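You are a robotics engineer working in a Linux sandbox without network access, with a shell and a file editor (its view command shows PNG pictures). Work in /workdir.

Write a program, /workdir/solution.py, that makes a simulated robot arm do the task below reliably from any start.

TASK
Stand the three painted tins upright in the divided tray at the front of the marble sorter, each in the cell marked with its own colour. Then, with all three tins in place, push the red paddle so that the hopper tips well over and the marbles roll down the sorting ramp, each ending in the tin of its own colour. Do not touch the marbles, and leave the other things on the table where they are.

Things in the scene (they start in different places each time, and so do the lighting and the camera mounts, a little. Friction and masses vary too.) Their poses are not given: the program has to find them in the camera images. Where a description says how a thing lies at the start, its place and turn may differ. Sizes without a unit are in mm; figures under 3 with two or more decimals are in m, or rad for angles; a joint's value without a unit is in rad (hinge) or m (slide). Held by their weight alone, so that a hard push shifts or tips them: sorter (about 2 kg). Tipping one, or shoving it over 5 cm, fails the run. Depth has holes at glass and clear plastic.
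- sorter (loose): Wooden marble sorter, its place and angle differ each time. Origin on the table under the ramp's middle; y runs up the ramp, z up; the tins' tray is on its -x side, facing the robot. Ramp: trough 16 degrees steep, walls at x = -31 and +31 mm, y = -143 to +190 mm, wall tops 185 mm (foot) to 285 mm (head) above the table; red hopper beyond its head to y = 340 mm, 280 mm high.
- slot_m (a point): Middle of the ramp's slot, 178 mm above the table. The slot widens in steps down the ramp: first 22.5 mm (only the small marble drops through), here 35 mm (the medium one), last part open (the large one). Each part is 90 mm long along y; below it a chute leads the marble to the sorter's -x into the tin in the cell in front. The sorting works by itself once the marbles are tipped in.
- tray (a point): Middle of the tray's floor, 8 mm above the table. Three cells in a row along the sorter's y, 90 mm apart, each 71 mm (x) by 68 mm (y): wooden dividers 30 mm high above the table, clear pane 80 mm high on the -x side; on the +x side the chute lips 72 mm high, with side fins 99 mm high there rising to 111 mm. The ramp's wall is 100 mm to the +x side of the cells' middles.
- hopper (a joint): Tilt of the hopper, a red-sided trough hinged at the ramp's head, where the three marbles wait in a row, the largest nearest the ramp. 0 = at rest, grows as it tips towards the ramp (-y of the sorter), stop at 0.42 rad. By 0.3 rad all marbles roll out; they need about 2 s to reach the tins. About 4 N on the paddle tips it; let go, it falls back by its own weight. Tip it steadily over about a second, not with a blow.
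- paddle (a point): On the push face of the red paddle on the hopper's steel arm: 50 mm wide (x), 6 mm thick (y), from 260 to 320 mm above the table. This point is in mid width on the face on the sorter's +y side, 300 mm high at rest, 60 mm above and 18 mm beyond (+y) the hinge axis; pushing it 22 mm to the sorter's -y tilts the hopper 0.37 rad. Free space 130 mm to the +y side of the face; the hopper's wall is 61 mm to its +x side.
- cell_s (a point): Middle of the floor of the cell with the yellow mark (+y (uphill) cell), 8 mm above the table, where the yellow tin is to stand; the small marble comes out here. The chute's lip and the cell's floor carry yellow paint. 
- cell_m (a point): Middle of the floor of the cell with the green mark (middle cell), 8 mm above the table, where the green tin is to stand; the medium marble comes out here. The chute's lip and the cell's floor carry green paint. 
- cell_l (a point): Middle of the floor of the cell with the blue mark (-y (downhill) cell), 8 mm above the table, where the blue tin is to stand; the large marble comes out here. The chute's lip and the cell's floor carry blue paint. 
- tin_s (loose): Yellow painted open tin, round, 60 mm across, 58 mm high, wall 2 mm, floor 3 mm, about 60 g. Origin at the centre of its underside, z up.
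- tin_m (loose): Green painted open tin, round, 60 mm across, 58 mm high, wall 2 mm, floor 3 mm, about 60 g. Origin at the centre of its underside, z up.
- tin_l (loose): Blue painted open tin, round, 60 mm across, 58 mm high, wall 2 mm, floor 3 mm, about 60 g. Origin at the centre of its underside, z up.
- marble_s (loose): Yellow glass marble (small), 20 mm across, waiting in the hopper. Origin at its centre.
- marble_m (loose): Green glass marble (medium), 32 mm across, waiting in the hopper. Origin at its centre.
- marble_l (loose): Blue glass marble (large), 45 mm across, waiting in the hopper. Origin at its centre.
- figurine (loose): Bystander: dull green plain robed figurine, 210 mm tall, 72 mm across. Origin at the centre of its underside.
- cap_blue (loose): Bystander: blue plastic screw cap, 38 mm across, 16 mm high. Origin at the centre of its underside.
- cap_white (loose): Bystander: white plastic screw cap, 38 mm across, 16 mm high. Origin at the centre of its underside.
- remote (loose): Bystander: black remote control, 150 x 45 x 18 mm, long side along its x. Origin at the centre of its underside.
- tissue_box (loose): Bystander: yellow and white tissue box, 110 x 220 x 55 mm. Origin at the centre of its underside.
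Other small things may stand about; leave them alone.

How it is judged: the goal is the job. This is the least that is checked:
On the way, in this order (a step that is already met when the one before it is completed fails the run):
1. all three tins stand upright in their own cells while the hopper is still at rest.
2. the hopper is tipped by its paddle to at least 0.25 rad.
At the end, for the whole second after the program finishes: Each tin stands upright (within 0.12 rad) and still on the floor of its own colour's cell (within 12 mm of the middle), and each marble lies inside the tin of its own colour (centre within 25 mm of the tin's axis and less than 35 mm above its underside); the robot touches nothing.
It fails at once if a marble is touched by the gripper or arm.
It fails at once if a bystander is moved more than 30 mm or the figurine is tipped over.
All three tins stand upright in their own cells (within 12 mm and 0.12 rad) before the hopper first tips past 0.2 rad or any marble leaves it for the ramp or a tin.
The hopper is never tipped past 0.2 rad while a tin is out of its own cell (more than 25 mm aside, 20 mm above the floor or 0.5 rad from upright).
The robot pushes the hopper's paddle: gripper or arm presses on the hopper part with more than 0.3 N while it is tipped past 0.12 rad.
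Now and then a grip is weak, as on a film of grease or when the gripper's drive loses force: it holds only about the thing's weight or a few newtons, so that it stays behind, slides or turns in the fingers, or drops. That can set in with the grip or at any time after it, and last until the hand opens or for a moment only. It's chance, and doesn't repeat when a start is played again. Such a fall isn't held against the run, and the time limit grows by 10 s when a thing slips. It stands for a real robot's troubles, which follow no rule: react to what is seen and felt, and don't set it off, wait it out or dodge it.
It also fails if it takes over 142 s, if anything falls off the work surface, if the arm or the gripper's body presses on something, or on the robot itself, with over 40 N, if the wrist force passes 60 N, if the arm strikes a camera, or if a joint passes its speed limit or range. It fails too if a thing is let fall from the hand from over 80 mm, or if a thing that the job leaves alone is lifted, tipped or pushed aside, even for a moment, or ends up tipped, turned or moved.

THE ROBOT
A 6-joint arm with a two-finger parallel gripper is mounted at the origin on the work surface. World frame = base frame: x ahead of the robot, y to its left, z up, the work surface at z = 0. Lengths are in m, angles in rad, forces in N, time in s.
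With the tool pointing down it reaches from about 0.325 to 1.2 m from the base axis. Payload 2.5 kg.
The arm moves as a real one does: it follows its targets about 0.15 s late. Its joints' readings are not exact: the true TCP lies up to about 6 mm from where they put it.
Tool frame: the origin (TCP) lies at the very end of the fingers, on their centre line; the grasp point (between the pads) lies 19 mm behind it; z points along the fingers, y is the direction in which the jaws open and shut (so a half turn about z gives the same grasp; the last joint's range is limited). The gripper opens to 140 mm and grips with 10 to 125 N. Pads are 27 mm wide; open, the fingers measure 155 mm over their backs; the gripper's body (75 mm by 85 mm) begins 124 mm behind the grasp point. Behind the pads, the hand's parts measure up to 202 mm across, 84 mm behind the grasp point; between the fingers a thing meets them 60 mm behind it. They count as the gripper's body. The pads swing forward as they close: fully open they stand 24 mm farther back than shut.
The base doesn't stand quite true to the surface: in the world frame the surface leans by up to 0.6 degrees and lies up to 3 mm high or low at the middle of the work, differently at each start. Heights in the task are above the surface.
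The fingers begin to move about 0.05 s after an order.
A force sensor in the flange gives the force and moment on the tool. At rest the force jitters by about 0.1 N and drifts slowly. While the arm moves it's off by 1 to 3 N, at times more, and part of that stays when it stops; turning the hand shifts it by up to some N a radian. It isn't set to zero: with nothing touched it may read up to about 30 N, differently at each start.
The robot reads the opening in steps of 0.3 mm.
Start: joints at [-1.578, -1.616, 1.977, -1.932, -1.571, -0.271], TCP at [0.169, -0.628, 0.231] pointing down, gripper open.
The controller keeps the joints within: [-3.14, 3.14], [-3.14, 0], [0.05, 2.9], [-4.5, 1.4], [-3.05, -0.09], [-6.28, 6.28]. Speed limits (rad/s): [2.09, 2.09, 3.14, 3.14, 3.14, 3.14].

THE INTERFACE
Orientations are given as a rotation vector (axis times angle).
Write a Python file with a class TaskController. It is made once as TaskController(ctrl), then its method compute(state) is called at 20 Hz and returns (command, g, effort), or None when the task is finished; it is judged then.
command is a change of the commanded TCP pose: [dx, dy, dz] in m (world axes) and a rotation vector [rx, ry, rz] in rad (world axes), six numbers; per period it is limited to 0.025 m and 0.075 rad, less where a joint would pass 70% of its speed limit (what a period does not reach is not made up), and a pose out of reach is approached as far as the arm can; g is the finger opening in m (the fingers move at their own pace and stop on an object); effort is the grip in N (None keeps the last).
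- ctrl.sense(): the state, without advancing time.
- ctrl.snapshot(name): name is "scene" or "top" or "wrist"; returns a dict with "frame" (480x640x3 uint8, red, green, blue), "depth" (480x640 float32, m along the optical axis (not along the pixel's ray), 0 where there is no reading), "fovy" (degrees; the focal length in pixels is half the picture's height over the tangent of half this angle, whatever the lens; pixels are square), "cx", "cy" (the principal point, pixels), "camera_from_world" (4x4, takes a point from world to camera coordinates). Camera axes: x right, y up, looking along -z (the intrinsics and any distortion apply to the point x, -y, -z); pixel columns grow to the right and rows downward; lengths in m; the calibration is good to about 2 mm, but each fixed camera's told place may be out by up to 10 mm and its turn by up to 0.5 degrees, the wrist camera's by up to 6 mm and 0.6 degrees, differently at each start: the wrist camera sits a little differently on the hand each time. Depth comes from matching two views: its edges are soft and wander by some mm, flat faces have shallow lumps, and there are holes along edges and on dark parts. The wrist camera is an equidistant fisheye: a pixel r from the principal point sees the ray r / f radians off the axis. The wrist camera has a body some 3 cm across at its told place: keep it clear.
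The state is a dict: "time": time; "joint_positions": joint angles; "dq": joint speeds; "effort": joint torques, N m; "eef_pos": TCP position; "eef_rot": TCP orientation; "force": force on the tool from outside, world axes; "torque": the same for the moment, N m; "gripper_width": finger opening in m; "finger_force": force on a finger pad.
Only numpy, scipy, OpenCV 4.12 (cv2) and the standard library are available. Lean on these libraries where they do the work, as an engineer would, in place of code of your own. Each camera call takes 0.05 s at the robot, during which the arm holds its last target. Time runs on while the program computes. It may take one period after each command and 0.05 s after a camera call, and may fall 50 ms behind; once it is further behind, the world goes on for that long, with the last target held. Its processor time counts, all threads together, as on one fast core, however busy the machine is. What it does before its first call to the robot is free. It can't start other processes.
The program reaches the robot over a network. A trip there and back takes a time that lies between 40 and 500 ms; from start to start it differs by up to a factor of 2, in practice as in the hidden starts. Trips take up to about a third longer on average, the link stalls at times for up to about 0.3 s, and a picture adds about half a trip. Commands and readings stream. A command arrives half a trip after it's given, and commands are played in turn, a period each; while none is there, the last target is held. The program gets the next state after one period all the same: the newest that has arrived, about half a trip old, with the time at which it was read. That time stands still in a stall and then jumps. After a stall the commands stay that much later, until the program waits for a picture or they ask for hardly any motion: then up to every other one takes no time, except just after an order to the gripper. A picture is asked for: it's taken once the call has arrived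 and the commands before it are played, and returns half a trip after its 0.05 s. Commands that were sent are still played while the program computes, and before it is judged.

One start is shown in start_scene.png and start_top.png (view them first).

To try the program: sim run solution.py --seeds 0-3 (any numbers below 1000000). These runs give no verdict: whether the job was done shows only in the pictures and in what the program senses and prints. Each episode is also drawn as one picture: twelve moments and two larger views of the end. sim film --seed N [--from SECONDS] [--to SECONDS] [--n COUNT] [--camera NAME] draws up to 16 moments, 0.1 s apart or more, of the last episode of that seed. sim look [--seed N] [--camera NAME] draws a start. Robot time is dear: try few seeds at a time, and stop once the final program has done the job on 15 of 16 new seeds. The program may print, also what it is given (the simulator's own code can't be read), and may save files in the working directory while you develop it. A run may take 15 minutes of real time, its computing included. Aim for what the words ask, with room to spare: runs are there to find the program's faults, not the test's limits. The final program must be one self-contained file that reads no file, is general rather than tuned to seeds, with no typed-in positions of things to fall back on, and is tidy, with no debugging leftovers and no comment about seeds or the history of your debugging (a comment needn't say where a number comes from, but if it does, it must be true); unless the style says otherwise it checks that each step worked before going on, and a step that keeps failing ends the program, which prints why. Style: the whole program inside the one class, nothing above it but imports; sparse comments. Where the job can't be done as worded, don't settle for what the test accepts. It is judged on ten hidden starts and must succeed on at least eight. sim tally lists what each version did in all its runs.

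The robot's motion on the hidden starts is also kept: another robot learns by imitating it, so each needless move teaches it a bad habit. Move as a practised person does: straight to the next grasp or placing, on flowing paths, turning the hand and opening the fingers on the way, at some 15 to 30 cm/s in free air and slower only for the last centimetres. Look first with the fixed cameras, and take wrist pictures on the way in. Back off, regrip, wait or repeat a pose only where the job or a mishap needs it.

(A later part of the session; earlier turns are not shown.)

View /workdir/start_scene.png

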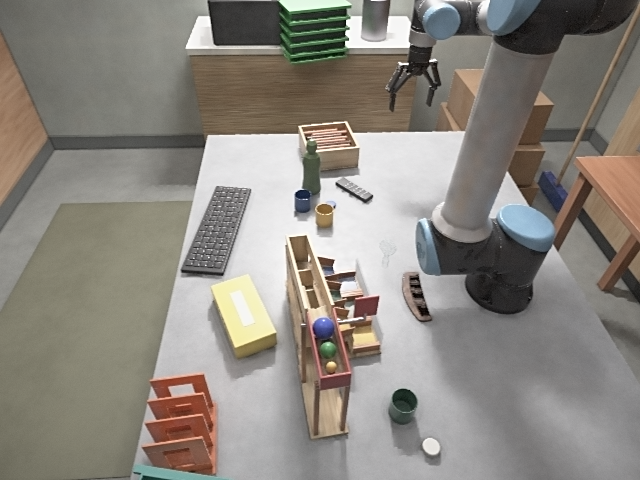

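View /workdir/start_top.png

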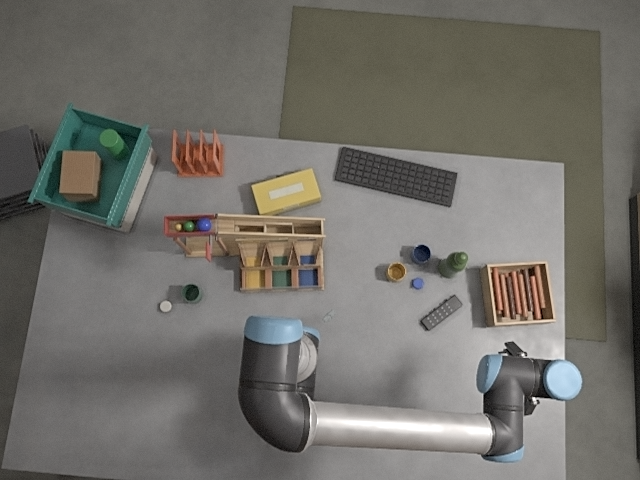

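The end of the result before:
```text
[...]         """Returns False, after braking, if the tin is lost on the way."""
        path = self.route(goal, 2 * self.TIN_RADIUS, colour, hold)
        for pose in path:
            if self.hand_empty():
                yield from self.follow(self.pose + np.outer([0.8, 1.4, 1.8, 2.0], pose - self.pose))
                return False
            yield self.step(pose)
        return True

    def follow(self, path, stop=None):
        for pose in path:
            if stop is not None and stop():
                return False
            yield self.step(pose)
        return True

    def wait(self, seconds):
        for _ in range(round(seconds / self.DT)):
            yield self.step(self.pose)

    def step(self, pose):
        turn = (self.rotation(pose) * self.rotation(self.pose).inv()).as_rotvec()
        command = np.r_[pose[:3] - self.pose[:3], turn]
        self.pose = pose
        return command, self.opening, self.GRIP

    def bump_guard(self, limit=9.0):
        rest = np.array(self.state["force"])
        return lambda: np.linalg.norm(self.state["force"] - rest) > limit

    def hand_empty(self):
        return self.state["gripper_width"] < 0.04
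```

```bash
cd /workdir && wc -l solution.py && sim run solution.py --seeds 100-103 2>&1 | tail -40
```

```text
919 solution.py
seed 100: ran (38.12 s, 0.77 s of it while the program computed)
  peaks (forces smoothed over 0.04 s; joint_speed as a share of its limit): {'wrist_N': 7.53, 'joint_speed': 0.45}
  printed:
    Done: each marble lies in the tin of its colour.
seed 101: stopped at 33.67 s: the force at the wrist passed 60 N (33.67 s, 1.66 s of it while the program computed)
  peaks (forces smoothed over 0.04 s; joint_speed as a share of its limit): {'wrist_N': 73.74, 'joint_speed': 0.52}
  printed:
    The blue tin has turned in the fingers.
seed 102: ran (38.38 s, 0.39 s of it while the program computed)
  peaks (forces smoothed over 0.04 s; joint_speed as a share of its limit): {'wrist_N': 7.26, 'joint_speed': 0.48}
  printed:
    Done: each marble lies in the tin of its colour.
seed 103: ran (36.87 s, 0.63 s of it while the program computed)
  peaks (forces smoothed over 0.04 s; joint_speed as a share of its limit): {'wrist_N': 7.21, 'joint_speed': 0.44}
  printed:
    Done: each marble lies in the tin of its colour.
seed 100 drawn, picture: /workdir/pics/film_75_100.png
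seed 101 drawn, picture: /workdir/pics/film_75_101.png
seed 102 drawn, picture: /workdir/pics/film_75_102.png
seed 103 drawn, picture: /workdir/pics/film_75_103.png
4 run
```

View /workdir/pics/film_75_101.png

```bash
cd /workdir && sed -n 1,470p solution.py
```

```bash
cd /workdir && sed -n 470,920p solution.py
```

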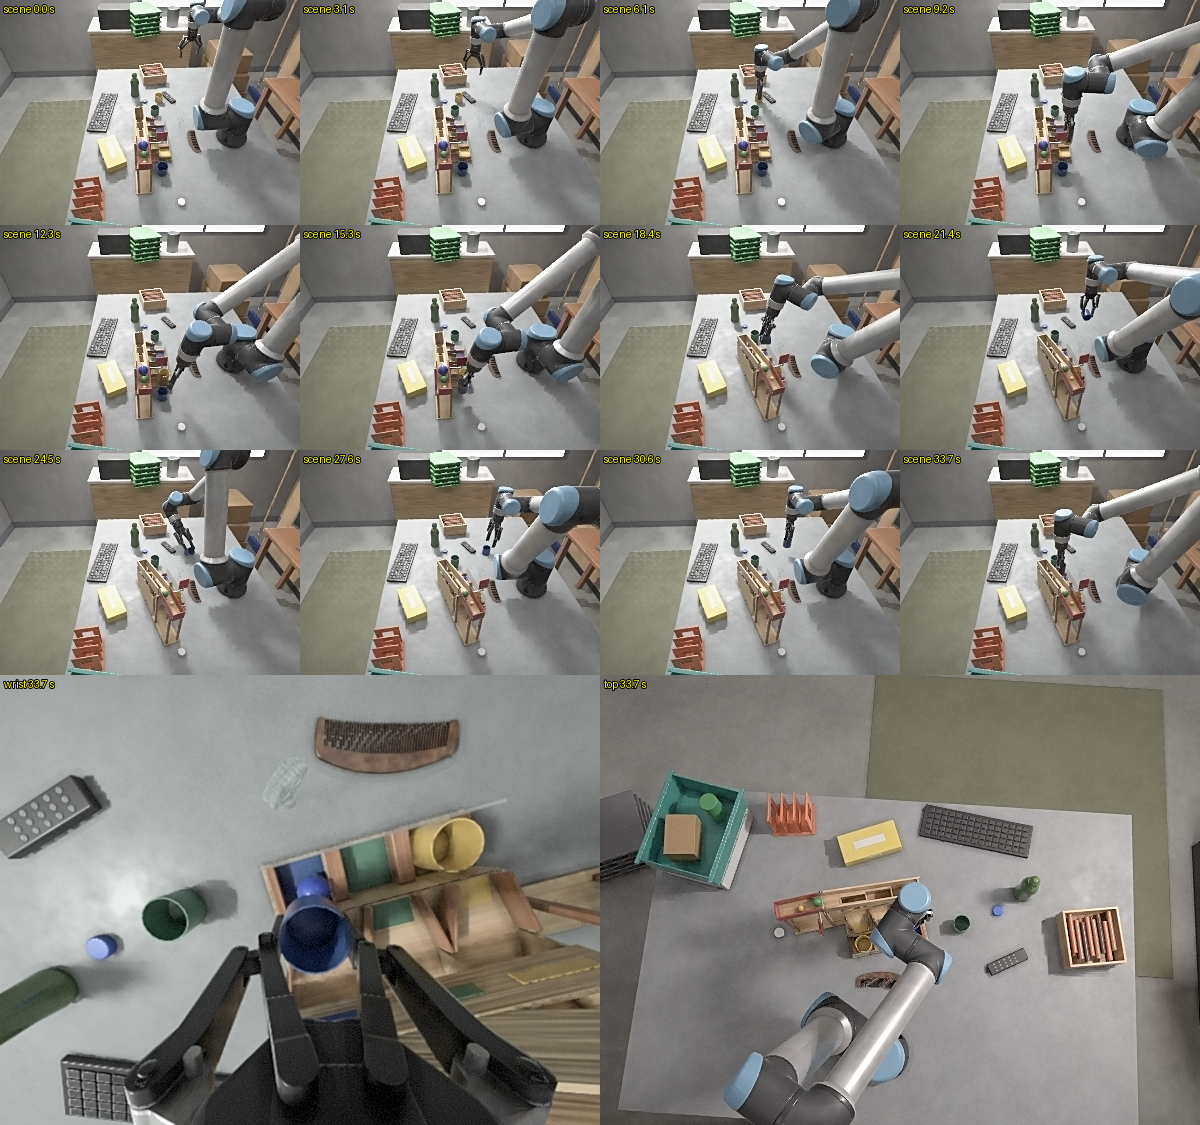

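```text
from itertools import product
from types import SimpleNamespace

import cv2
import numpy as np
from scipy import ndimage
from scipy.optimize import least_squares
from scipy.spatial import cKDTree
from scipy.spatial.transform import Rotation


class TaskController:
    """Stands each tin in its cell of the marble sorter, then tips the hopper.

    A hand pose is (x, y, z, yaw, pitch): yaw is the heading of the hand's camera side and
    pitch its lean towards that side. A tin is its centre and the axis out of its opening.
    The tray frame has the sorter's axes and lies on the table under the middle cell.
    """

    class Failure(Exception):
        pass

    DT = 0.05
    UP = np.array([0.0, 0.0, 1.0])
    FAST, NEAR, SLOW, TURN = 0.28, 0.16, 0.07, 1.1
    OPEN = 0.08
    GRIP = 10.0  # light, so that a tin that meets something slides in the fingers
    MARGIN = 0.025
    MIN_REACH = 0.33
    TRIES = 5

    HUES = {"yellow": (25, 58), "green": (105, 172), "blue": (212, 245), "red": (-20, 12)}
    CELL_Y = {"yellow": 0.09, "green": 0.0, "blue": -0.09}
    MARBLE_RADIUS = {"yellow": 0.010, "green": 0.016, "blue": 0.0225}
    TIN_RADIUS, TIN_HALF = 0.030, 0.029
    FLOOR_Z, DIVIDER_Z, BACK_X = 0.008, 0.030, 0.0355
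    PADDLE = np.array([0.044, 0.202, 0.300])
    RAMP_X, MARBLE_Z = 0.136, 0.263
    STROKE, STANDOFF = 0.022, 0.04
    # Boxes in the tray frame: x, y and z ranges.
    SORTER = np.array([
        [-45, 36, -140, 140, -20, 9],       # floor
        [-36, 36, -135, -124, 0, 30],       # dividers
        [-36, 36, -56, -34, 0, 30],
        [-36, 36, 34, 56, 0, 30],
        [-36, 36, 124, 135, 0, 30],
        [-40, -36, -135, 135, 0, 80],       # pane
        [36, 100, -137, 137, 0, 76],        # chutes
        [60, 100, -137, 137, 0, 86],
        [36, 100, -137, -117, 0, 105],      # fins
        [36, 100, -63, -27, 0, 105],
        [36, 100, 27, 63, 0, 105],
        [36, 100, 117, 137, 0, 105],
        [98, 172, -146, -30, 0, 220],       # ramp
        [98, 172, -30, 80, 0, 253],
        [94, 174, 80, 197, 0, 285],
        [92, 174, 197, 345, 215, 285],      # hopper, its legs and their foot
        [92, 174, 305, 326, 0, 215],
        [88, 176, 140, 330, -20, 9],
        [18, 70, 194, 204, 235, 320],       # paddle
        [30, 100, 178, 196, 232, 248],      # axle
    ]).reshape(-1, 3, 2) / 1000

    def __init__(self, ctrl):
        self.ctrl = ctrl
        self.state = None
        self.pose = None
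        self.opening = None
        self.rays = {}
        self.camera_in_hand = None
        self.mount_error = np.zeros(3)
        self.tray = None
        self.tray_measured = False
        self.clutter = None
        self.free_spots = None
        self.tins = {}
        self.placed = set()
        self.tries = dict.fromkeys(self.CELL_Y, 0)
        self.script = self.run()

    def compute(self, state):
        self.state = state
        try:
            return next(self.script, None)
        except self.Failure as why:
            print(f"Stopped: {why}")
            return None

    # ---- The job ----

    def run(self):
        side = Rotation.from_rotvec(self.state["eef_rot"]).apply([1, 0, 0])
        self.pose = np.r_[self.state["eef_pos"], np.arctan2(side[1], side[0]), 0.0]
        self.opening = self.state["gripper_width"]
        self.survey()
        for _ in range(self.TRIES):
            while len(self.placed) < len(self.CELL_Y):
                yield from self.move_tin(self.next_tin())
            yield from self.travel(self.push_pose(self.PADDLE, -self.STANDOFF), 0.0)
            view = self.look("wrist")
            self.check_cells(view, all_in_sight=True)
            if len(self.placed) == len(self.CELL_Y):
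                yield from self.tip_hopper(view)
                print("Done: each marble lies in the tin of its colour.")
                return
        raise self.Failure("the tins do not stay in their cells")

    def next_tin(self):
        waiting = [c for c in self.CELL_Y if c not in self.placed]
        in_tray = [c for c in waiting if self.sorter_distance(self.tins[c].centre) < 0.04]
        return min(in_tray or waiting,
                   key=lambda c: np.linalg.norm(self.tins[c].centre - self.pose[:3]))

    def move_tin(self, colour):
        self.tries[colour] += 1
        if self.tries[colour] > 2 * self.TRIES:
            raise self.Failure(f"the {colour} tin could not be brought to its cell")
        hold = yield from self.pick(colour)
        if hold is None:
            return
        if not self.fits_cell(hold):
            yield from self.carry(self.pose + [0, 0, 0.12, 0, 0], colour, hold)
            hold = self.measure_hold(self.look("wrist"), colour, hold)
        if hold is not None:
            put = self.place if self.fits_cell(hold) else self.set_down
            if (yield from put(colour, hold)):
                return
        print(f"The {colour} tin slipped from the hand.")
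        self.opening = self.OPEN
        yield from self.wait(0.4)
        yield from self.search(colour)

    def pick(self, colour):
        """Grips the tin and returns how it lies in the hand, or None if it needs a new approach."""
        expected = self.tins[colour]
        grasp = self.choose_grasp(colour)
        yield from self.travel(self.backed_off(grasp, 0.08), self.OPEN)
        view = self.look("wrist")
        tin = self.find_tin(view, colour, expected)
        if tin is None:
            print(f"The {colour} tin is not where it was.")
            yield from self.search(colour)
            return None
        shift = tin.centre - expected.centre
        if sum(self.tries.values()) == 1 and np.linalg.norm(shift) < 0.04:
            self.shift_survey(shift)
        self.note_tin(view, colour, tin)
        if colour in self.placed or np.linalg.norm(shift) > 0.04 or abs(tin.axis @ expected.axis) < 0.97:
            return None
        grasp[:3] += shift
        hover = self.pose
        path = self.spline([self.backed_off(grasp, 0.055), self.backed_off(grasp, 0.012), grasp],
                           [self.NEAR, self.NEAR, self.SLOW])
        if not (yield from self.follow(path, self.bump_guard())):
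            print(f"The fingers met something at the {colour} tin.")
            yield from self.follow(self.spline([hover], [self.NEAR]))
            return None
        yield from self.wait(0.1)
        self.opening = 0.0
        yield from self.wait(0.3)
        return self.in_hand(tin, self.hand_frame(grasp))

    def place(self, colour, hold):
        """Carries the tin to its cell. Returns False if it is lost on the way."""
        def over_cell(height, aside=0.0):
            spot = self.apply(self.tray, [aside, self.CELL_Y[colour], self.FLOOR_Z + self.TIN_HALF + height])
            return self.holding_pose(hold, spot, self.tray_yaw(), self.upright_pitch(hold))

        if not (yield from self.carry(over_cell(0.115, -0.005), colour, hold)):
            return False
        for _ in range(3):
            view = self.look("wrist")
            hold = self.measure_hold(view, colour, hold)
            if hold is None:
                return False
            self.measure_tray(view)
            if not self.tray_measured:
                raise self.Failure("the wrist camera does not find the tray")
            self.check_cells(view, all_in_sight=False)
            if not self.fits_cell(hold):
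                print(f"The {colour} tin has turned in the fingers.")
                return (yield from self.set_down(colour, hold))
            hover, bump = self.pose, self.bump_guard()
            path = self.spline([over_cell(0.105), over_cell(0.02), over_cell(0.001)],
                               [self.NEAR, self.NEAR, self.SLOW])
            if (yield from self.follow(path, lambda: bump() or self.hand_empty())):
                yield from self.release(colour, hold)
                self.placed.add(colour)
                return True
            yield from self.follow(self.spline([np.r_[self.pose[:2], hover[2:]]], [self.NEAR]))
            if self.hand_empty():
                return False
            print(f"The {colour} tin caught on the way into its cell.")
        raise self.Failure(f"the {colour} tin does not go into its cell")

    def set_down(self, colour, hold):
        """Puts a badly held tin on a free spot, turned towards upright, to be gripped afresh."""
        spot, yaw = self.choose_resting_place(colour, hold)
        if not (yield from self.carry(np.r_[spot[:2], 0.15, yaw, 0.0], colour, hold)):
            return False
        view = self.look("wrist")
        seen = self.measure_hold(view, colour, hold)
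        if seen is None:
            return False
        if seen.axis @ hold.axis > 0.8:
            hold = seen
        spot = np.r_[spot[:2], self.table_height(view, spot)]
        goal = self.resting_pose(hold, spot, yaw)
        if not (yield from self.carry(goal + [0, 0, 0.04, 0, 0], colour, hold)):
            return False
        yield from self.follow(self.spline([goal], [self.SLOW]), self.bump_guard())
        yield from self.release(colour, hold)
        yield from self.wait(0.3)
        axis = self.tins[colour].axis
        axis = self.UP if axis[2] > 0.7 else axis * [1, 1, 0] / np.hypot(*axis[:2])
        self.tins[colour] = self.tin(spot + self.TIN_HALF * self.UP, axis)
        return True

    def release(self, colour, hold):
        yield from self.wait(0.15)
        self.opening = self.OPEN
        yield from self.wait(0.15)
        self.tins[colour] = self.in_world(hold, self.hand_frame(self.pose))

    def search(self, colour):
        """Finds a lost tin: from where the hand is, from higher up, then with the top camera."""
        for attempt in range(4):
            if attempt:
                spot = self.pose if attempt == 1 else self.spot_tin(self.look("top"), colour)
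                if spot is None:
                    spot = self.apply(self.tray, [0, -0.25 * np.sign(self.pose[1]), 0])
                spot = spot[:2] * max(1, 0.4 / np.hypot(*spot[:2]))
                yield from self.travel(np.r_[spot, 0.36, self.tray_yaw(), 0.0], self.OPEN)
            view = self.look("wrist")
            if not self.tray_measured:
                self.measure_tray(view)
            tin = self.find_tin(view, colour)
            if tin is not None:
                self.note_tin(view, colour, tin)
                return
        raise self.Failure(f"the {colour} tin is nowhere to be seen")

    def tip_hopper(self, view):
        for extra in (0.0, 0.002, 0.004):
            paddle = self.measure_paddle(view)
            touch, tipped = (self.push_pose(paddle, d) for d in (-0.005, self.STROKE + extra))
            path = self.spline([touch, tipped], [0.1, 0.022])
            yield from self.follow(path, self.bump_guard(14.0))
            yield from self.wait(1.5)
            yield from self.follow(self.spline([touch, self.push_pose(paddle, -self.STANDOFF)], [0.04, 0.1]))
            for _ in range(2):
                view = self.look("wrist")
                missing = [c for c in self.CELL_Y if not self.holds_marble(view, c)]
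                if not missing:
                    return
                yield from self.wait(1.0)
            print(f"No marble seen in: {', '.join(missing)}.")
        raise self.Failure("not all marbles reached their tins")

    # ---- Seeing ----

    def look(self, name):
        shot = self.ctrl.snapshot(name)
        self.state = self.ctrl.sense()
        focal = 240 / np.tan(np.radians(shot["fovy"]) / 2)
        if name not in self.rays:
            row, col = np.mgrid[:480, :640]
            x, y = (col - shot["cx"]) / focal, (row - shot["cy"]) / focal
            angle = np.hypot(x, y) + 1e-9
            scale = np.tan(angle) / angle if name == "wrist" else 1.0
            self.rays[name] = np.dstack([x * scale, -y * scale, -np.ones_like(x)]).astype(np.float32)
        view = SimpleNamespace(camera=np.linalg.inv(shot["camera_from_world"]), focal=focal,
                               principal=(shot["cx"], shot["cy"]), fisheye=name == "wrist",
                               frame=shot["frame"], depth=shot["depth"])
        if name == "wrist":
            if self.camera_in_hand is None:
                self.camera_in_hand = np.linalg.inv(self.hand_frame(self.pose)) @ view.camera
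                self.calibrate_mount(view)
            view.hand = view.camera @ np.linalg.inv(self.camera_in_hand)
            view.camera[:3, 3] += view.hand[:3, :3] @ self.mount_error
        view.rays = cv2.transform(self.rays[name], view.camera[:3, :3])
        view.points = view.rays * view.depth[..., None] + view.camera[:3, 3].astype(np.float32)
        # Readings smeared across an edge show as very steep depth.
        jump = cv2.morphologyEx(view.depth, cv2.MORPH_GRADIENT, np.ones((3, 3), np.uint8))
        view.solid = (view.depth > 0) & (jump < view.depth * 12 / focal)

        table = (view.solid & (np.abs(view.points[..., 2]) < 0.02))[::6, ::6]
        if table.sum() < 100:
            raise self.Failure(f"the {name} camera does not see the table")
        white = np.median(view.frame[::6, ::6][table], axis=0)
        balanced = cv2.transform(cv2.blur(view.frame, (3, 3)).astype(np.float32), np.diag(1 / white))
        view.hsv = cv2.cvtColor(balanced, cv2.COLOR_RGB2HSV)
        ground = view.points[::6, ::6][table].astype(float)
        basis, keep = np.c_[ground[:, :2], np.ones(len(ground))], slice(None)
        for _ in range(5):
            view.table = np.linalg.lstsq(basis[keep], ground[keep, 2], rcond=None)[0]
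            error = np.abs(basis @ view.table - ground[:, 2])
            keep = error < 2.5 * np.median(error)
        return view

    def project(self, view, points):
        local = self.apply(np.linalg.inv(view.camera), points) * [1, -1, -1]
        flat = local[..., :2] / local[..., 2:]
        if view.fisheye:
            radius = np.linalg.norm(flat, axis=-1, keepdims=True) + 1e-9
            flat *= np.arctan(radius) / radius
        return flat * view.focal + view.principal

    @staticmethod
    def table_height(view, points):
        return points[..., :2] @ view.table[:2] + view.table[2]

    def tint(self, view, colour):
        low, high = self.HUES[colour]
        hue = view.hsv[..., 0]
        return view.hsv[..., 1] * (((hue > low) & (hue < high)) | (hue > low + 360))

    def calibrate_mount(self, view):
        """Finds the wrist camera's offset from the outline of the fully open fingertips."""
        inner, outer, half, tip = 0.070, 0.0775, 0.0135, -0.0275
        edges = []
        for s in (-1, 1):
            edges += [([half, s * inner, tip], [-half, s * inner, tip], [0, -s, 0]),
                      ([half, s * inner, tip], [half, s * outer, tip], [1, 0, 0]),
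                      ([-half, s * inner, tip], [-half, s * inner, tip - 0.03], [-0.7, -0.7 * s, 0])]
        outline = np.vstack([np.linspace(a, b, 12)[1:-1] for a, b, _ in edges])
        outward = 0.0008 * np.repeat([n for _, _, n in edges], 10, axis=0)
        grey = cv2.GaussianBlur(view.frame.mean(axis=2), (0, 0), 0.8)
        hand = self.hand_frame(self.pose)

        def brightness(points):
            pixels = self.project(view, self.apply(hand, points))
            return ndimage.map_coordinates(grey, [pixels[..., 1], pixels[..., 0]], order=1)

        for step, count in ((0.0012, 7), (0.0003, 4)):
            grid = self.mount_error + step * np.array(list(product(range(-count, count + 1), repeat=3)))
            points = outline - grid[:, None]
            contrast = brightness(points + outward) - brightness(points - outward)
            self.mount_error = grid[np.tanh(contrast / 30).sum(axis=1).argmax()]

    def blobs(self, view, colour, height, hidden=False):
        """Yields the patches of a colour near a height, each as its largest inner circle."""
        tint = self.tint(view, colour) * np.sqrt(view.hsv[..., 2]) * ~np.asarray(hidden)
        smooth = cv2.GaussianBlur(tint, (0, 0), 3)
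        peaks = (smooth == cv2.dilate(smooth, np.ones((13, 13)))) & (smooth > 0.03)
        rows, cols = np.mgrid[-24:25, -24:25]
        for v, u in np.argwhere(peaks[24:-24, 24:-24]):
            window = np.s_[v:v + 49, u:u + 49]
            patch = cv2.blur(tint[window], (3, 3)) > 0.45 * smooth[window][24, 24]
            inset = cv2.distanceTransform(np.uint8(patch), cv2.DIST_L2, 5) * (np.hypot(rows, cols) < 7)
            middle, radius = inset.argmax(), inset.max()
            out = np.hypot(rows - rows.flat[middle], cols - cols.flat[middle]) - radius
            inside = patch & (out < 2)
            levels = view.points[window][inside & (view.depth[window] > 0), 2]
            if not 2 < radius < 16 or len(levels) == 0 or abs(np.median(levels) - height) > 0.05:
                continue
            ray = view.rays[window][inside].mean(axis=0)
            distance = (height - view.camera[2, 3]) / ray[2]
            centre = view.camera[:3, 3] + distance * ray
            if 0.25 < np.hypot(*centre[:2]) < 1.1:
                yield SimpleNamespace(centre=centre, width=2 * radius * distance / view.focal,
                                      spill=patch[(out > 3) & (out < 7)].mean(),
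                                      brightness=np.median(view.hsv[window][inside, 2]))

    def spot_sorter(self, view):
        """Finds the tray frame from the green and blue cell floors and the blue marble."""
        best, least = None, np.inf
        for green, blue, marble in product(self.blobs(view, "green", self.FLOOR_Z),
                                           self.blobs(view, "blue", self.FLOOR_Z),
                                           self.blobs(view, "blue", self.MARBLE_Z)):
            to_marble = (marble.centre - green.centre)[:2]
            distance = np.linalg.norm(to_marble)
            if not 0.2 < distance < 0.33:
                continue
            turn = Rotation.from_euler("z", np.arctan2(to_marble[1], to_marble[0])
                                       - np.arccos(self.RAMP_X / distance))
            miss = blue.centre - green.centre - turn.apply([0, self.CELL_Y["blue"], 0])
            misfit = np.linalg.norm(miss) + abs(green.width - 0.055) + abs(blue.width - 0.055)
            if np.linalg.norm(miss) < 0.025 and misfit < least:
                least = misfit
                best = self.frame(turn, green.centre + miss / 2 - self.FLOOR_Z * self.UP)
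        return best

    def sorter_mask(self, view, margin):
        mask = np.zeros(view.depth.shape, np.uint8)
        for box in self.SORTER:
            corners = self.apply(self.tray, list(product(*(box + [-margin, margin]))))
            cv2.fillConvexPoly(mask, cv2.convexHull(self.project(view, corners).astype(np.int32)), 1)
        return mask > 0

    def spot_tin(self, view, colour):
        found = [b for b in self.blobs(view, colour, self.TIN_HALF, self.sorter_mask(view, 0.005))
                 if 0.035 < b.width < 0.085 and b.spill < 0.4]
        # A tin is round, stands alone and, being hollow, is darker than the table.
        misfits = [abs(b.width - 2 * self.TIN_RADIUS) + 0.2 * b.spill + 0.1 * max(b.brightness - 0.95, 0)
                   for b in found]
        return found[np.argmin(misfits)].centre if found else None

    def spot_free_table(self, view):
        """Points of the table with no edge of any thing near them."""
        edges = cv2.Canny(cv2.GaussianBlur(view.frame, (0, 0), 1.2), 25, 45)
        room = cv2.distanceTransform(255 - edges, cv2.DIST_L2, 3) * view.depth / view.focal
        points = view.points[::14, ::14][(room[::14, ::14] > 0.08)]
        reach = np.hypot(points[:, 0], points[:, 1])
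        usable = (np.abs(points[:, 2]) < 0.03) & (reach > 0.38) & (reach < 0.85) & (points[:, 0] > 0.12)
        return points[usable] * [1, 1, 0]

    def survey(self):
        for _ in range(3):
            top = self.look("top")
            self.tray = self.spot_sorter(top)
            if self.tray is not None:
                spots = {c: self.spot_tin(top, c) for c in self.CELL_Y}
                if all(spot is not None for spot in spots.values()):
                    break
        else:
            raise self.Failure("the top camera does not show the sorter and all three tins")
        self.tins = {c: self.tin(spot, self.UP) for c, spot in spots.items()}
        self.free_spots = self.spot_free_table(top)
        self.clutter = self.spot_clutter(top, self.look("scene"))
        self.look("wrist")  # the first wrist picture calibrates the camera's mount

    def spot_clutter(self, top, scene):
        """A tree of points on everything else that stands high enough to be in the hand's way."""
        arm = cv2.dilate(np.uint8((top.depth > 0) & (top.points[..., 2] > 0.45)), np.ones((31, 31))) > 0
        points = np.vstack([top.points[(top.depth > 0) & (top.points[..., 2] > 0.045) & ~arm],
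                            scene.points[scene.solid & (scene.points[..., 2] > 0.045)]])
        reach = np.hypot(points[:, 0], points[:, 1])
        own_hand = ((np.linalg.norm(points[:, :2] - self.pose[:2], axis=1) < 0.18)
                    & (points[:, 2] > self.pose[2] - 0.03))
        points = np.vstack([points[(reach > 0.32) & (reach < 1.15) & (points[:, 2] < 0.45) & ~own_hand],
                            self.spot_glass(top, scene)])
        cubes = np.round(points / 0.012).astype(int)
        _, first = np.unique(cubes @ [1 << 20, 1 << 10, 1], return_index=True)
        points = cubes[first] * 0.012
        known = np.min([self.sorter_distance(points)]
                       + [self.tin_distance(t, points) for t in self.tins.values()], axis=0)
        return cKDTree(points[known > 0.03])

    def spot_glass(self, top, scene):
        """Points on clear things: where both cameras have a hole in their depth of the bare table."""
        def holes(view):
            raised = np.uint8((view.depth > 0) & (np.abs(view.points[..., 2]) > 0.05))
            gaps = cv2.morphologyEx(np.uint8(view.depth == 0), cv2.MORPH_OPEN, np.ones((4, 4)))
            return (gaps > 0) & (cv2.dilate(raised, np.ones((17, 17))) == 0)

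        rays, origin = top.rays[holes(top) & ~self.sorter_mask(top, 0.03)], top.camera[:3, 3]
        levels = np.arange(0.01, 0.25, 0.01)[:, None, None]
        points = (origin + rays * (levels - origin[2]) / rays[:, 2:]).reshape(-1, 3)
        u, v = self.project(scene, points).T
        seen = cv2.dilate(np.uint8(holes(scene)), np.ones((11, 11)))
        points = points[ndimage.map_coordinates(seen, [v, u], order=0) > 0]
        feet = cKDTree(points[points[:, 2] < 0.035, :2])
        return points[feet.query(points[:, :2])[0] < 0.045]

    def shift_survey(self, shift):
        """Takes the top camera's offset, as seen at the first tin, out of what it located."""
        self.tray[:3, 3] += shift
        self.tins = {c: self.tin(tin.centre + shift, tin.axis) for c, tin in self.tins.items()}

    def measure_tray(self, view):
        """Fits the dividers, the cell floors and the wall under the chutes to the wrist depth."""
        cloud = view.points[view.solid & (view.points[..., 2] < 0.09)][::2]
        normal = np.r_[-view.table[:2], 1.0]
        lean = Rotation.align_vectors([normal], [self.UP])[0]

        def frame(p):
            return self.frame(lean * Rotation.from_euler("z", p[2]),
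                              np.r_[p[:2], self.table_height(view, p)])
```

```text

        def misfit(p, tops, floors, wall):
            back = np.linalg.inv(frame(p))
            off_top, off_floor = (np.abs((self.apply(back, q)[:, 1] + 0.045) % 0.09 - 0.045)
                                  for q in (tops, floors))
            return np.r_[np.maximum(0.0355 - off_top, 0), np.maximum(off_floor - 0.0325, 0),
                         self.apply(back, wall)[:, 0] - self.BACK_X]

        p = np.r_[self.tray[:2, 3], np.arctan2(self.tray[1, 0], self.tray[0, 0])]
        for slack, loss in ((0.03, "soft_l1"), (0.005, "cauchy")):
            x, y, z = self.apply(np.linalg.inv(frame(p)), cloud).T
            near = np.abs(y) < 0.135
            for colour in self.placed:
                near &= np.hypot(x, y - self.CELL_Y[colour]) > 0.034
            level = near & (np.abs(x + 0.005) < 0.025)
            parts = (cloud[level & (np.abs(z - self.DIVIDER_Z) < 0.002)],
                     cloud[level & (np.abs(z - self.FLOOR_Z) < 0.002)],
                     cloud[near & (np.abs(z - 0.05) < 0.014) & (np.abs(x - self.BACK_X) < slack)])
            if min(len(parts[0]), len(parts[2])) < 60:
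                break
            fit = least_squares(misfit, p, args=parts, loss=loss, f_scale=0.001,
                                x_scale=[1, 1, 10], max_nfev=20)
            p = fit.x
        else:
            if np.mean(np.abs(fit.fun) < 0.002) > 0.8:
                self.tray, self.tray_measured = frame(p), True

    def fit_tin(self, view, points, guess, tilt=True):
        """Fits the tin's shell to depth points; the result's `score` is the share that lie on it."""
        points = points[::max(1, len(points) // 500)].astype(float)
        sight = view.camera[:3, 3] - points
        across = np.linalg.svd(guess.axis[None])[2][1:]

        def pose(p):
            axis = guess.axis + p[3:] @ across if tilt else guess.axis
            return guess.centre + p[:3], axis / np.linalg.norm(axis)

        def misfit(p):
            centre, axis = pose(p)
            along = (points - centre) @ axis
            radial = points - centre - along[:, None] * axis
            radius = np.linalg.norm(radial, axis=1)
            # Wall and floor are seen from inside or outside, depending on where the camera is.
            wall = np.hypot(radius - 0.029 - 0.001 * np.sign(np.sum(radial * sight, axis=1)),
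                            np.maximum(np.abs(along) - self.TIN_HALF, 0))
            floor = np.hypot(along + 0.0275 - 0.0015 * np.sign(sight @ axis),
                             np.maximum(radius - self.TIN_RADIUS, 0))
            return np.minimum(wall, floor)

        p = np.zeros(5 if tilt else 3)
        for scale in (0.005, 0.001):
            fit = least_squares(misfit, p, loss="cauchy", f_scale=scale, max_nfev=15,
                                x_scale=[1, 1, 1, 30, 30][:len(p)], ftol=1e-3)
            p = fit.x
        tin = self.tin(*pose(p))
        tin.score = np.mean(fit.fun < 0.007 * np.linalg.norm(sight, axis=1))
        return tin

    def find_tin(self, view, colour, expected=None):
        """Locates a tin that rests on the table or the tray, however it lies."""
        points = view.points[view.solid & (self.tint(view, colour) > 0.05) & (view.points[..., 2] < 0.15)]
        if expected is not None:
            points = points[np.linalg.norm(points - expected.centre, axis=1) < 0.12]
        height = points[:, 2] - self.table_height(view, points)
        raised = height > 0.022
        off_sorter = np.where(raised, 0.003, 0.001) if self.tray_measured else 0.008
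        free = ((height > 0.0015) & (self.sorter_distance(points) > off_sorter)
                & (self.apply(np.linalg.inv(view.hand), points)[:, 2] > 0.002))
        points, seeds = points[free], points[free & raised][::6]
        if expected is None:
            seeds = seeds[self.clutter.query(seeds, distance_upper_bound=0.03)[0] > 0.02]
        else:
            seeds = seeds[np.linalg.norm(seeds - expected.centre, axis=1) < 0.075]
        for _ in range(4):
            if len(seeds) < 15:
                break
            tree = cKDTree(seeds)
            densest = seeds[tree.query_ball_point(seeds, 0.04, return_length=True).argmax()]
            middle = seeds[tree.query_ball_point(densest, 0.06)].mean(axis=0)
            tin = self.fit_resting_tin(view, points[np.linalg.norm(points - middle, axis=1) < 0.062])
            if tin is not None:
                return tin
            seeds = seeds[np.linalg.norm(seeds - densest, axis=1) > 0.05]
        return None

    def fit_resting_tin(self, view, points):
        if len(points) < 250:
            return None
        low, high = np.percentile(points, [2, 98], axis=0)
        centre = np.r_[(low[:2] + high[:2]) / 2, high[2] - 0.026]
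        upright = self.fit_tin(view, points, self.tin(centre, self.UP), tilt=False)
        if upright.score > 0.8 and upright.centre[2] < high[2]:
            return upright
        axes = [self.UP, -self.UP] + [(np.cos(a), np.sin(a), 0) for a in np.arange(8) * np.pi / 4]
        fits = [self.fit_tin(view, points[::2], self.tin(centre, axis)) for axis in axes]
        return max((t for t in fits if t.score > 0.6 and t.centre[2] < high[2]),
                   key=lambda t: t.score, default=None)

    def measure_hold(self, view, colour, hold):
        """Returns how the tin now lies in the hand, or None if it is gone."""
        if self.hand_empty():
            return None
        guess = self.in_world(hold, view.hand)
        paint_or_glare = (self.tint(view, colour) > 0) | (view.hsv[..., 1] < 0.1)
        points = view.points[view.solid & (view.depth < 0.3) & paint_or_glare]
        local = self.apply(np.linalg.inv(view.hand), points)
        points = points[(np.abs(local[:, 1]) < 0.028) & (local[:, 2] > -0.06)
                        & (np.linalg.norm(local - hold.centre, axis=1) < 0.07)]
        if len(points) < 200:
            return hold
        tin = self.fit_tin(view, points, guess)
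        if tin.score < 0.85:
            turns = Rotation.from_rotvec(np.outer(np.arange(8) * np.pi / 4, view.hand[:3, 1]))
            tin = max([tin] + [self.fit_tin(view, points, self.tin(guess.centre - 0.01 * self.UP, axis))
                               for axis in turns.apply(guess.axis)], key=lambda t: t.score)
        if tin.score < 0.5:
            return hold
        if not self.fits_cell(self.in_hand(tin, view.hand)):
            tin.axis = self.open_end(view, tin)
        return self.in_hand(tin, view.hand)

    def open_end(self, view, tin):
        """The tin's axis, going by whether the camera sees into its nearer end."""
        camera = view.camera[:3, 3]
        nearer = tin.axis * np.sign((camera - tin.centre) @ tin.axis)
        end = tin.centre + self.TIN_HALF * nearer
        distance = np.linalg.norm(camera - end)
        if (camera - end) @ nearer < 0.1 * distance:
            return tin.axis
        u, v = np.round(self.project(view, end)).astype(int)
        seen = np.linalg.norm(view.points[v - 2:v + 3, u - 2:u + 3] - camera, axis=2)
        return -nearer if np.mean(np.abs(seen - distance) < 0.012) > 0.4 else nearer

    def note_tin(self, view, colour, tin):
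        self.tins[colour] = tin
        x, y, _ = self.apply(np.linalg.inv(self.tray), tin.centre)
        height = tin.centre[2] - self.table_height(view, tin.centre)
        seated = (np.hypot(x, y - self.CELL_Y[colour]) < 0.012 and tin.axis[2] > np.cos(0.12)
                  and abs(height - self.FLOOR_Z - self.TIN_HALF) < 0.006)
        (self.placed.add if seated else self.placed.discard)(colour)

    def check_cells(self, view, all_in_sight):
        for colour in sorted(self.placed):
            tin = self.find_tin(view, colour, self.tins[colour])
            if tin is not None:
                self.note_tin(view, colour, tin)
            elif all_in_sight:
                self.placed.discard(colour)
            if colour not in self.placed:
                print(f"The {colour} tin is not seen standing in its cell.")

    def measure_paddle(self, view):
        """The point to push, in the tray frame: mid width on the face, 20 mm below the top."""
        red = view.points[(view.depth > 0) & (self.tint(view, "red") > 0.25)]
        red = self.apply(np.linalg.inv(self.tray), red)
        paddle = red[np.all(np.abs(red - self.PADDLE) < [0.035, 0.014, 0.035], axis=1)]
        face = paddle[np.abs(paddle[:, 2] - self.PADDLE[2]) < 0.012]
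        if len(face) < 30:
            raise self.Failure("the paddle is not seen at rest")
        return np.array([np.mean(np.percentile(face[:, 0], [3, 97])), np.median(face[:, 1]),
                         np.percentile(paddle[:, 2], 95) - 0.02])

    def holds_marble(self, view, colour):
        offset = view.points[view.solid & (self.tint(view, colour) > 0.08)] - self.tins[colour].centre
        above_floor = offset[:, 2] + self.TIN_HALF - 0.003
        radius = self.MARBLE_RADIUS[colour]
        inside = ((np.hypot(offset[:, 0], offset[:, 1]) < 0.024)
                  & (above_floor > radius) & (above_floor < 2 * radius + 0.005))
        return inside.sum() > 1e5 * radius ** 2

    # ---- Geometry ----

    @staticmethod
    def tin(centre, axis):
        return SimpleNamespace(centre=np.array(centre, float), axis=np.array(axis, float))

    @staticmethod
    def frame(rotation, origin):
        matrix = np.eye(4)
        matrix[:3, :3], matrix[:3, 3] = rotation.as_matrix(), origin
        return matrix

    @staticmethod
    def apply(frame, points):
        return np.asarray(points) @ frame[:3, :3].T + frame[:3, 3]

    @staticmethod
    def rotation(pose):
        angles = np.concatenate([pose[..., 3:], np.full_like(pose[..., :1], np.pi)], axis=-1)
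        return Rotation.from_euler("ZYX", angles)

    def hand_frame(self, pose):
        return self.frame(self.rotation(pose), pose[:3])

    def in_hand(self, tin, hand):
        return self.tin(self.apply(np.linalg.inv(hand), tin.centre), tin.axis @ hand[:3, :3])

    def in_world(self, hold, hand):
        return self.tin(self.apply(hand, hold.centre), hand[:3, :3] @ hold.axis)

    def yaws(self):
        """A full turn of headings that keeps the last joint within its range."""
        return self.tray_yaw() + np.arange(-1.5, 4.8, 0.25)

    def tray_yaw(self):
        """The yaw with the jaws along the row of cells and the camera away from the ramp."""
        return np.arctan2(self.tray[1, 0], self.tray[0, 0]) - np.pi

    def backed_off(self, pose, distance):
        position = pose[..., :3] - distance * self.rotation(pose).apply(self.UP)
        return np.concatenate([position, pose[..., 3:]], axis=-1)

    @staticmethod
    def upright_pitch(hold):
        return np.arctan2(-hold.axis[0], -hold.axis[2])

    def fits_cell(self, hold):
        return -0.15 < self.upright_pitch(hold) < 0.35 and abs(hold.axis[1]) < 0.45

    def holding_pose(self, hold, centre, yaw, pitch):
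        pose = np.r_[centre, yaw, pitch]
        pose[:3] -= self.rotation(pose).apply(hold.centre)
        return pose

    def resting_pose(self, hold, spot, yaw):
        """Rests the tin on the table as near upright as the hand can lean; it tips the rest itself."""
        pitch = np.clip(self.upright_pitch(hold), -1.0, 1.0) if abs(hold.axis[1]) < 0.7 else 0.0
        pose = self.holding_pose(hold, spot, yaw, pitch)
        axis = self.rotation(pose).apply(hold.axis)
        pose[2] += self.TIN_RADIUS * np.hypot(*axis[:2]) + self.TIN_HALF * abs(axis[2]) + 0.001
        return pose

    def push_pose(self, paddle, depth):
        finger = 0.0075
        return np.r_[self.apply(self.tray, paddle + [0, finger - depth, 0]), self.tray_yaw(), 0.0]

    def sorter_distance(self, points):
        local = self.apply(np.linalg.inv(self.tray), points).astype(np.float32)
        nearest = np.inf
        for box in self.SORTER.astype(np.float32):
            gap = np.abs(local - box.mean(axis=1)) - np.diff(box)[:, 0] / 2
            x, y, z = np.moveaxis(gap, -1, 0)
            outside = np.sqrt(np.maximum(x, 0) ** 2 + np.maximum(y, 0) ** 2 + np.maximum(z, 0) ** 2)
            nearest = np.minimum(nearest, outside + np.minimum(np.maximum(np.maximum(x, y), z), 0))
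        return nearest

    def tin_distance(self, tin, points):
        offset = points - tin.centre
        along = offset @ tin.axis
        radius = np.sqrt(np.maximum(np.einsum("...i,...i", offset, offset) - along ** 2, 0))
        return np.maximum(radius - self.TIN_RADIUS, np.abs(along) - self.TIN_HALF)

    def hand_points(self, opening, hold):
        def grid(x, y, behind):
            return np.array(list(product(x, y, -np.asarray(behind))))

        jaw = opening / 2
        circle = np.array([(np.cos(a), np.sin(a), 0) for a in np.arange(12) * np.pi / 6])
        points = [
            grid(np.linspace(-0.0135, 0.0135, 4), (-jaw - 0.008, -jaw, jaw, jaw + 0.008),
                 (0.003, 0.02, 0.04, 0.06)),                                                # pads
            grid((-0.02, 0.02), np.linspace(-1, 1, 7) * (jaw + 0.032), (0.075, 0.1)),       # knuckles
            grid((-0.02, 0.02), (-0.07, 0.07), (0.125, 0.15)),                              # links
            grid((-0.0375, 0, 0.0375), (-0.0425, 0, 0.0425), (0.145, 0.175, 0.205)),        # body
            grid((0.06, 0.098), (-0.05, -0.017, 0.017, 0.05), (0.208, 0.245)),              # camera
            *(0.048 * circle - behind * self.UP for behind in (0.235, 0.265, 0.295))]       # flange
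        if hold is not None:
            across = np.linalg.svd(hold.axis[None])[2][1:]
            points += [hold.centre + self.TIN_RADIUS * circle[:, :2] @ across + h * self.TIN_HALF * hold.axis
                       for h in (-1, 0, 1)]
        return np.vstack(points)

    def clearance(self, poses, opening, ignore=None, hold=None):
        """For each pose, the gap between the scene and the hand, the wrist and any held tin."""
        turned = self.rotation(poses).as_matrix()
        points = poses[:, None, :3] + self.hand_points(opening, hold) @ turned.transpose(0, 2, 1)
        wrist = poses[:, :3] - 0.36 * turned[:, :, 2]
        reach = np.hypot(wrist[:, 0], wrist[:, 1])
        heading = np.arctan2(wrist[:, 1], wrist[:, 0]) - np.arcsin(np.minimum(0.174 / reach, 1))
        left = np.c_[-np.sin(heading), np.cos(heading), np.zeros(len(poses))]
        out = np.cross(turned[:, :, 2], left)
        out /= np.linalg.norm(out, axis=1, keepdims=True)
        housings = np.stack([wrist - a * out - b * left - 0.04 * self.UP for a, b in
                             ((0, 0), (0.06, 0), (0.12, 0), (0.12, 0.09), (0.12, 0.174))], axis=1)
        points = np.concatenate([points, housings], axis=1)
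        gaps = [self.sorter_distance(points),
                self.clutter.query(points, distance_upper_bound=0.06)[0] - 0.006]
        gaps += [self.tin_distance(t, points) for c, t in self.tins.items() if c != ignore]
        gap = np.min(gaps, axis=0)
        gap[:, -housings.shape[1]:] -= 0.035
        return np.minimum(gap.min(axis=1), reach - self.MIN_REACH + self.MARGIN)

    # ---- Planning ----

    def choose_grasp(self, colour):
        tin, yaws = self.tins[colour], self.yaws()
        grasp = None
        if tin.axis[2] > np.cos(0.15):
            grasp = self.best_grasp(colour, product(yaws, (0.0, 0.12, 0.24), [0.0], [0.0]))
        if grasp is None:
            square = np.arctan2(tin.axis[1], tin.axis[0]) + np.arange(4) * np.pi / 2
            yaws = np.r_[yaws, (square - yaws[0]) % (2 * np.pi) + yaws[0]]
            grasp = self.best_grasp(colour, product(yaws, (-0.25, 0.0, 0.25, 0.5, 0.7),
                                                    (0.0, 0.005, 0.012), (-0.012, 0.0, 0.012)))
        if grasp is None:
            raise self.Failure(f"there is no room for the hand at the {colour} tin")
        return grasp

    def best_grasp(self, colour, choices):
        """Choices give yaw, pitch, and the fingertips' depth past the centre and offset along the axis."""
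        tin = self.tins[colour]
        options, costs = [], []
        for yaw, pitch, deeper, along in choices:
            pose = self.backed_off(np.r_[tin.centre + along * tin.axis, yaw, pitch], -deeper)
            hold = self.in_hand(tin, self.hand_frame(pose))
            skew, askew = abs(self.upright_pitch(hold)), abs(hold.axis[1])
            if self.fits_cell(hold) and not along:
                cost = 2 * skew + 6 * askew + 100 * deeper
            elif deeper and askew < 0.45:
                # Across the diameter; leaning away from the camera would hide the tin's end from it.
                cost = 3 + 2 * abs(pitch) + 3 * (pitch < 0) + 12 * askew - 70 * deeper + 60 * abs(along)
            elif deeper and askew > 0.98 and not along:
                # End to end: this only serves to get the tin out into the open.
                cost = 7 + 3 * abs(pitch) + 100 * (1 - askew)
            else:
                continue
            options.append(pose)
            costs.append(cost)
        best = self.best_pose(np.array(options), costs, colour)
        return None if best is None else options[best]

    def choose_resting_place(self, colour, hold):
        nearest = np.argsort(np.linalg.norm(self.free_spots - self.pose[:3], axis=1))[:24]
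        choices = list(product(self.free_spots[nearest], self.yaws()[::2]))
        options = np.reshape([self.resting_pose(hold, spot, yaw) for spot, yaw in choices], (-1, 5))
        # Leaning away from the base keeps the hand clear of the arm.
        outward = np.cos(options[:, 3] - np.arctan2(options[:, 1], options[:, 0])) * options[:, 4]
        costs = (6 * (np.abs(options[:, 4]) - outward)
                 + 3 * np.linalg.norm(options[:, :2] - self.pose[:2], axis=1))
        best = self.best_pose(options, costs, colour, hold)
        if best is None:
            raise self.Failure(f"there is no free spot to put the {colour} tin down")
        return choices[best]

    def best_pose(self, options, costs, colour, hold=None):
        """The index of the pose that best trades room around the hand against turning it, or None."""
        if len(options) == 0:
            return None
        room = np.min([self.clearance(self.backed_off(options, back), self.OPEN, colour, hold)
                       for back in (0.0, 0.03, 0.08)], axis=0)
        turning = np.abs(options[:, 3] - self.tray_yaw()) + 0.5 * np.abs(options[:, 3] - self.pose[3])
        total = costs + 0.4 * turning + 100 * np.maximum(0.035 - room, 0) + 1000 * np.maximum(0.004 - room, 0)
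        return np.where(room > 0.001, total, np.inf).argmin() if room.max() > 0.001 else None

    def spline(self, waypoints, speeds, blend=0.3):
        """One pose per period from the present pose through the waypoints, with rounded corners."""
        knots = np.vstack([self.pose, *waypoints])
        legs = np.diff(knots, axis=0)
        durations = np.maximum(np.linalg.norm(legs[:, :3], axis=1) / speeds,
                               np.linalg.norm(legs[:, 3:], axis=1) / self.TURN)
        times = np.r_[0, np.cumsum(durations + 1e-6)]
        ticks = np.arange(-blend, times[-1] + blend + self.DT, self.DT)
        window = np.hanning(round(blend / self.DT) + 2)[1:-1]
        return np.stack([np.convolve(np.interp(ticks, times, k), window / window.sum(), "valid")
                         for k in knots.T], axis=1)[2:]

    def route(self, goal, opening, colour=None, hold=None):
        """The shortest of a family of arcs to the goal that keeps clear of everything.

        The fingers start for `opening` half way along it.
        """
        start = self.pose
        lift = np.clip(0.125 - start[2], 0.0, 0.1)
        way_out = self.UP if hold is not None else -self.rotation(start).apply(self.UP)
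        first = start + np.r_[lift * way_out, 0, 0]
        side = np.cross(self.UP, goal[:3] - first[:3])
        side /= np.linalg.norm(side) + 1e-9
        single = product(((0.3,), (0.7,)), (0, -0.06, 0.06, -0.13, 0.13, -0.2, 0.2), (0, 0.04, 0.1))
        double = product(((0.2, 0.8), (0, 1)), (0, -0.1, 0.1), (0.04, 0.1, 0.17, 0.25))
        routes = []
        for parts, aside, rise in [*single, *double]:
            bend = np.r_[aside * side + rise * self.UP, 0, 0]
            routes.append(np.array([first, *(first + part * (goal - first) + bend for part in parts), goal]))
        routes.sort(key=lambda r: np.linalg.norm(np.diff(r[:, :3], axis=0), axis=1).sum())

        before = self.opening if hold is None else opening
        at_ends = np.r_[self.clearance(start[None], before, colour, hold),
                        self.clearance(goal[None], opening, colour, hold)]
        best, least = None, np.inf
        for waypoints in routes:
            path = self.spline(waypoints, self.FAST, blend=0.45)
            poses = path[::2]
            half = len(poses) // 2
            gaps = np.full(len(poses), np.inf)
            for part, width in ((np.s_[:half + 3], before), (np.s_[half:], opening)):
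                gaps[part] = np.minimum(gaps[part], self.clearance(poses[part], width, colour, hold))
            # Near a tight start or goal the margin shrinks to what is there.
            away = np.c_[np.linalg.norm(np.cross(poses[:, :3] - start[:3], way_out), axis=1),
                         np.linalg.norm(poses[:, :2] - goal[:2], axis=1)]
            needed = np.minimum(self.MARGIN, np.min(np.minimum(at_ends - 0.003, 0.015) + 0.25 * away, axis=1))
            shortfall = np.max(needed - gaps)
            if shortfall < least:
                best, least = path, shortfall
            if shortfall <= 0:
                break
        if least > 0.015:
            raise self.Failure("there is no free way for the hand")
        return best

    # ---- Moving ----

    def travel(self, goal, opening):
        path = self.route(goal, opening)
        yield from self.follow(path[:len(path) // 2])
        self.opening = opening
        yield from self.follow(path[len(path) // 2:])

    def carry(self, goal, colour, hold):
        """Returns False, after braking, if the tin is lost on the way."""
        path = self.route(goal, 2 * self.TIN_RADIUS, colour, hold)
        for pose in path:
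            if self.hand_empty():
                yield from self.follow(self.pose + np.outer([0.8, 1.4, 1.8, 2.0], pose - self.pose))
                return False
            yield self.step(pose)
        return True

    def follow(self, path, stop=None):
        for pose in path:
            if stop is not None and stop():
                return False
            yield self.step(pose)
        return True

    def wait(self, seconds):
        for _ in range(round(seconds / self.DT)):
            yield self.step(self.pose)

    def step(self, pose):
        turn = (self.rotation(pose) * self.rotation(self.pose).inv()).as_rotvec()
        command = np.r_[pose[:3] - self.pose[:3], turn]
        self.pose = pose
        return command, self.opening, self.GRIP

    def bump_guard(self, limit=9.0):
        rest = np.array(self.state["force"])
        return lambda: np.linalg.norm(self.state["force"] - rest) > limit

    def hand_empty(self):
        return self.state["gripper_width"] < 0.04
```

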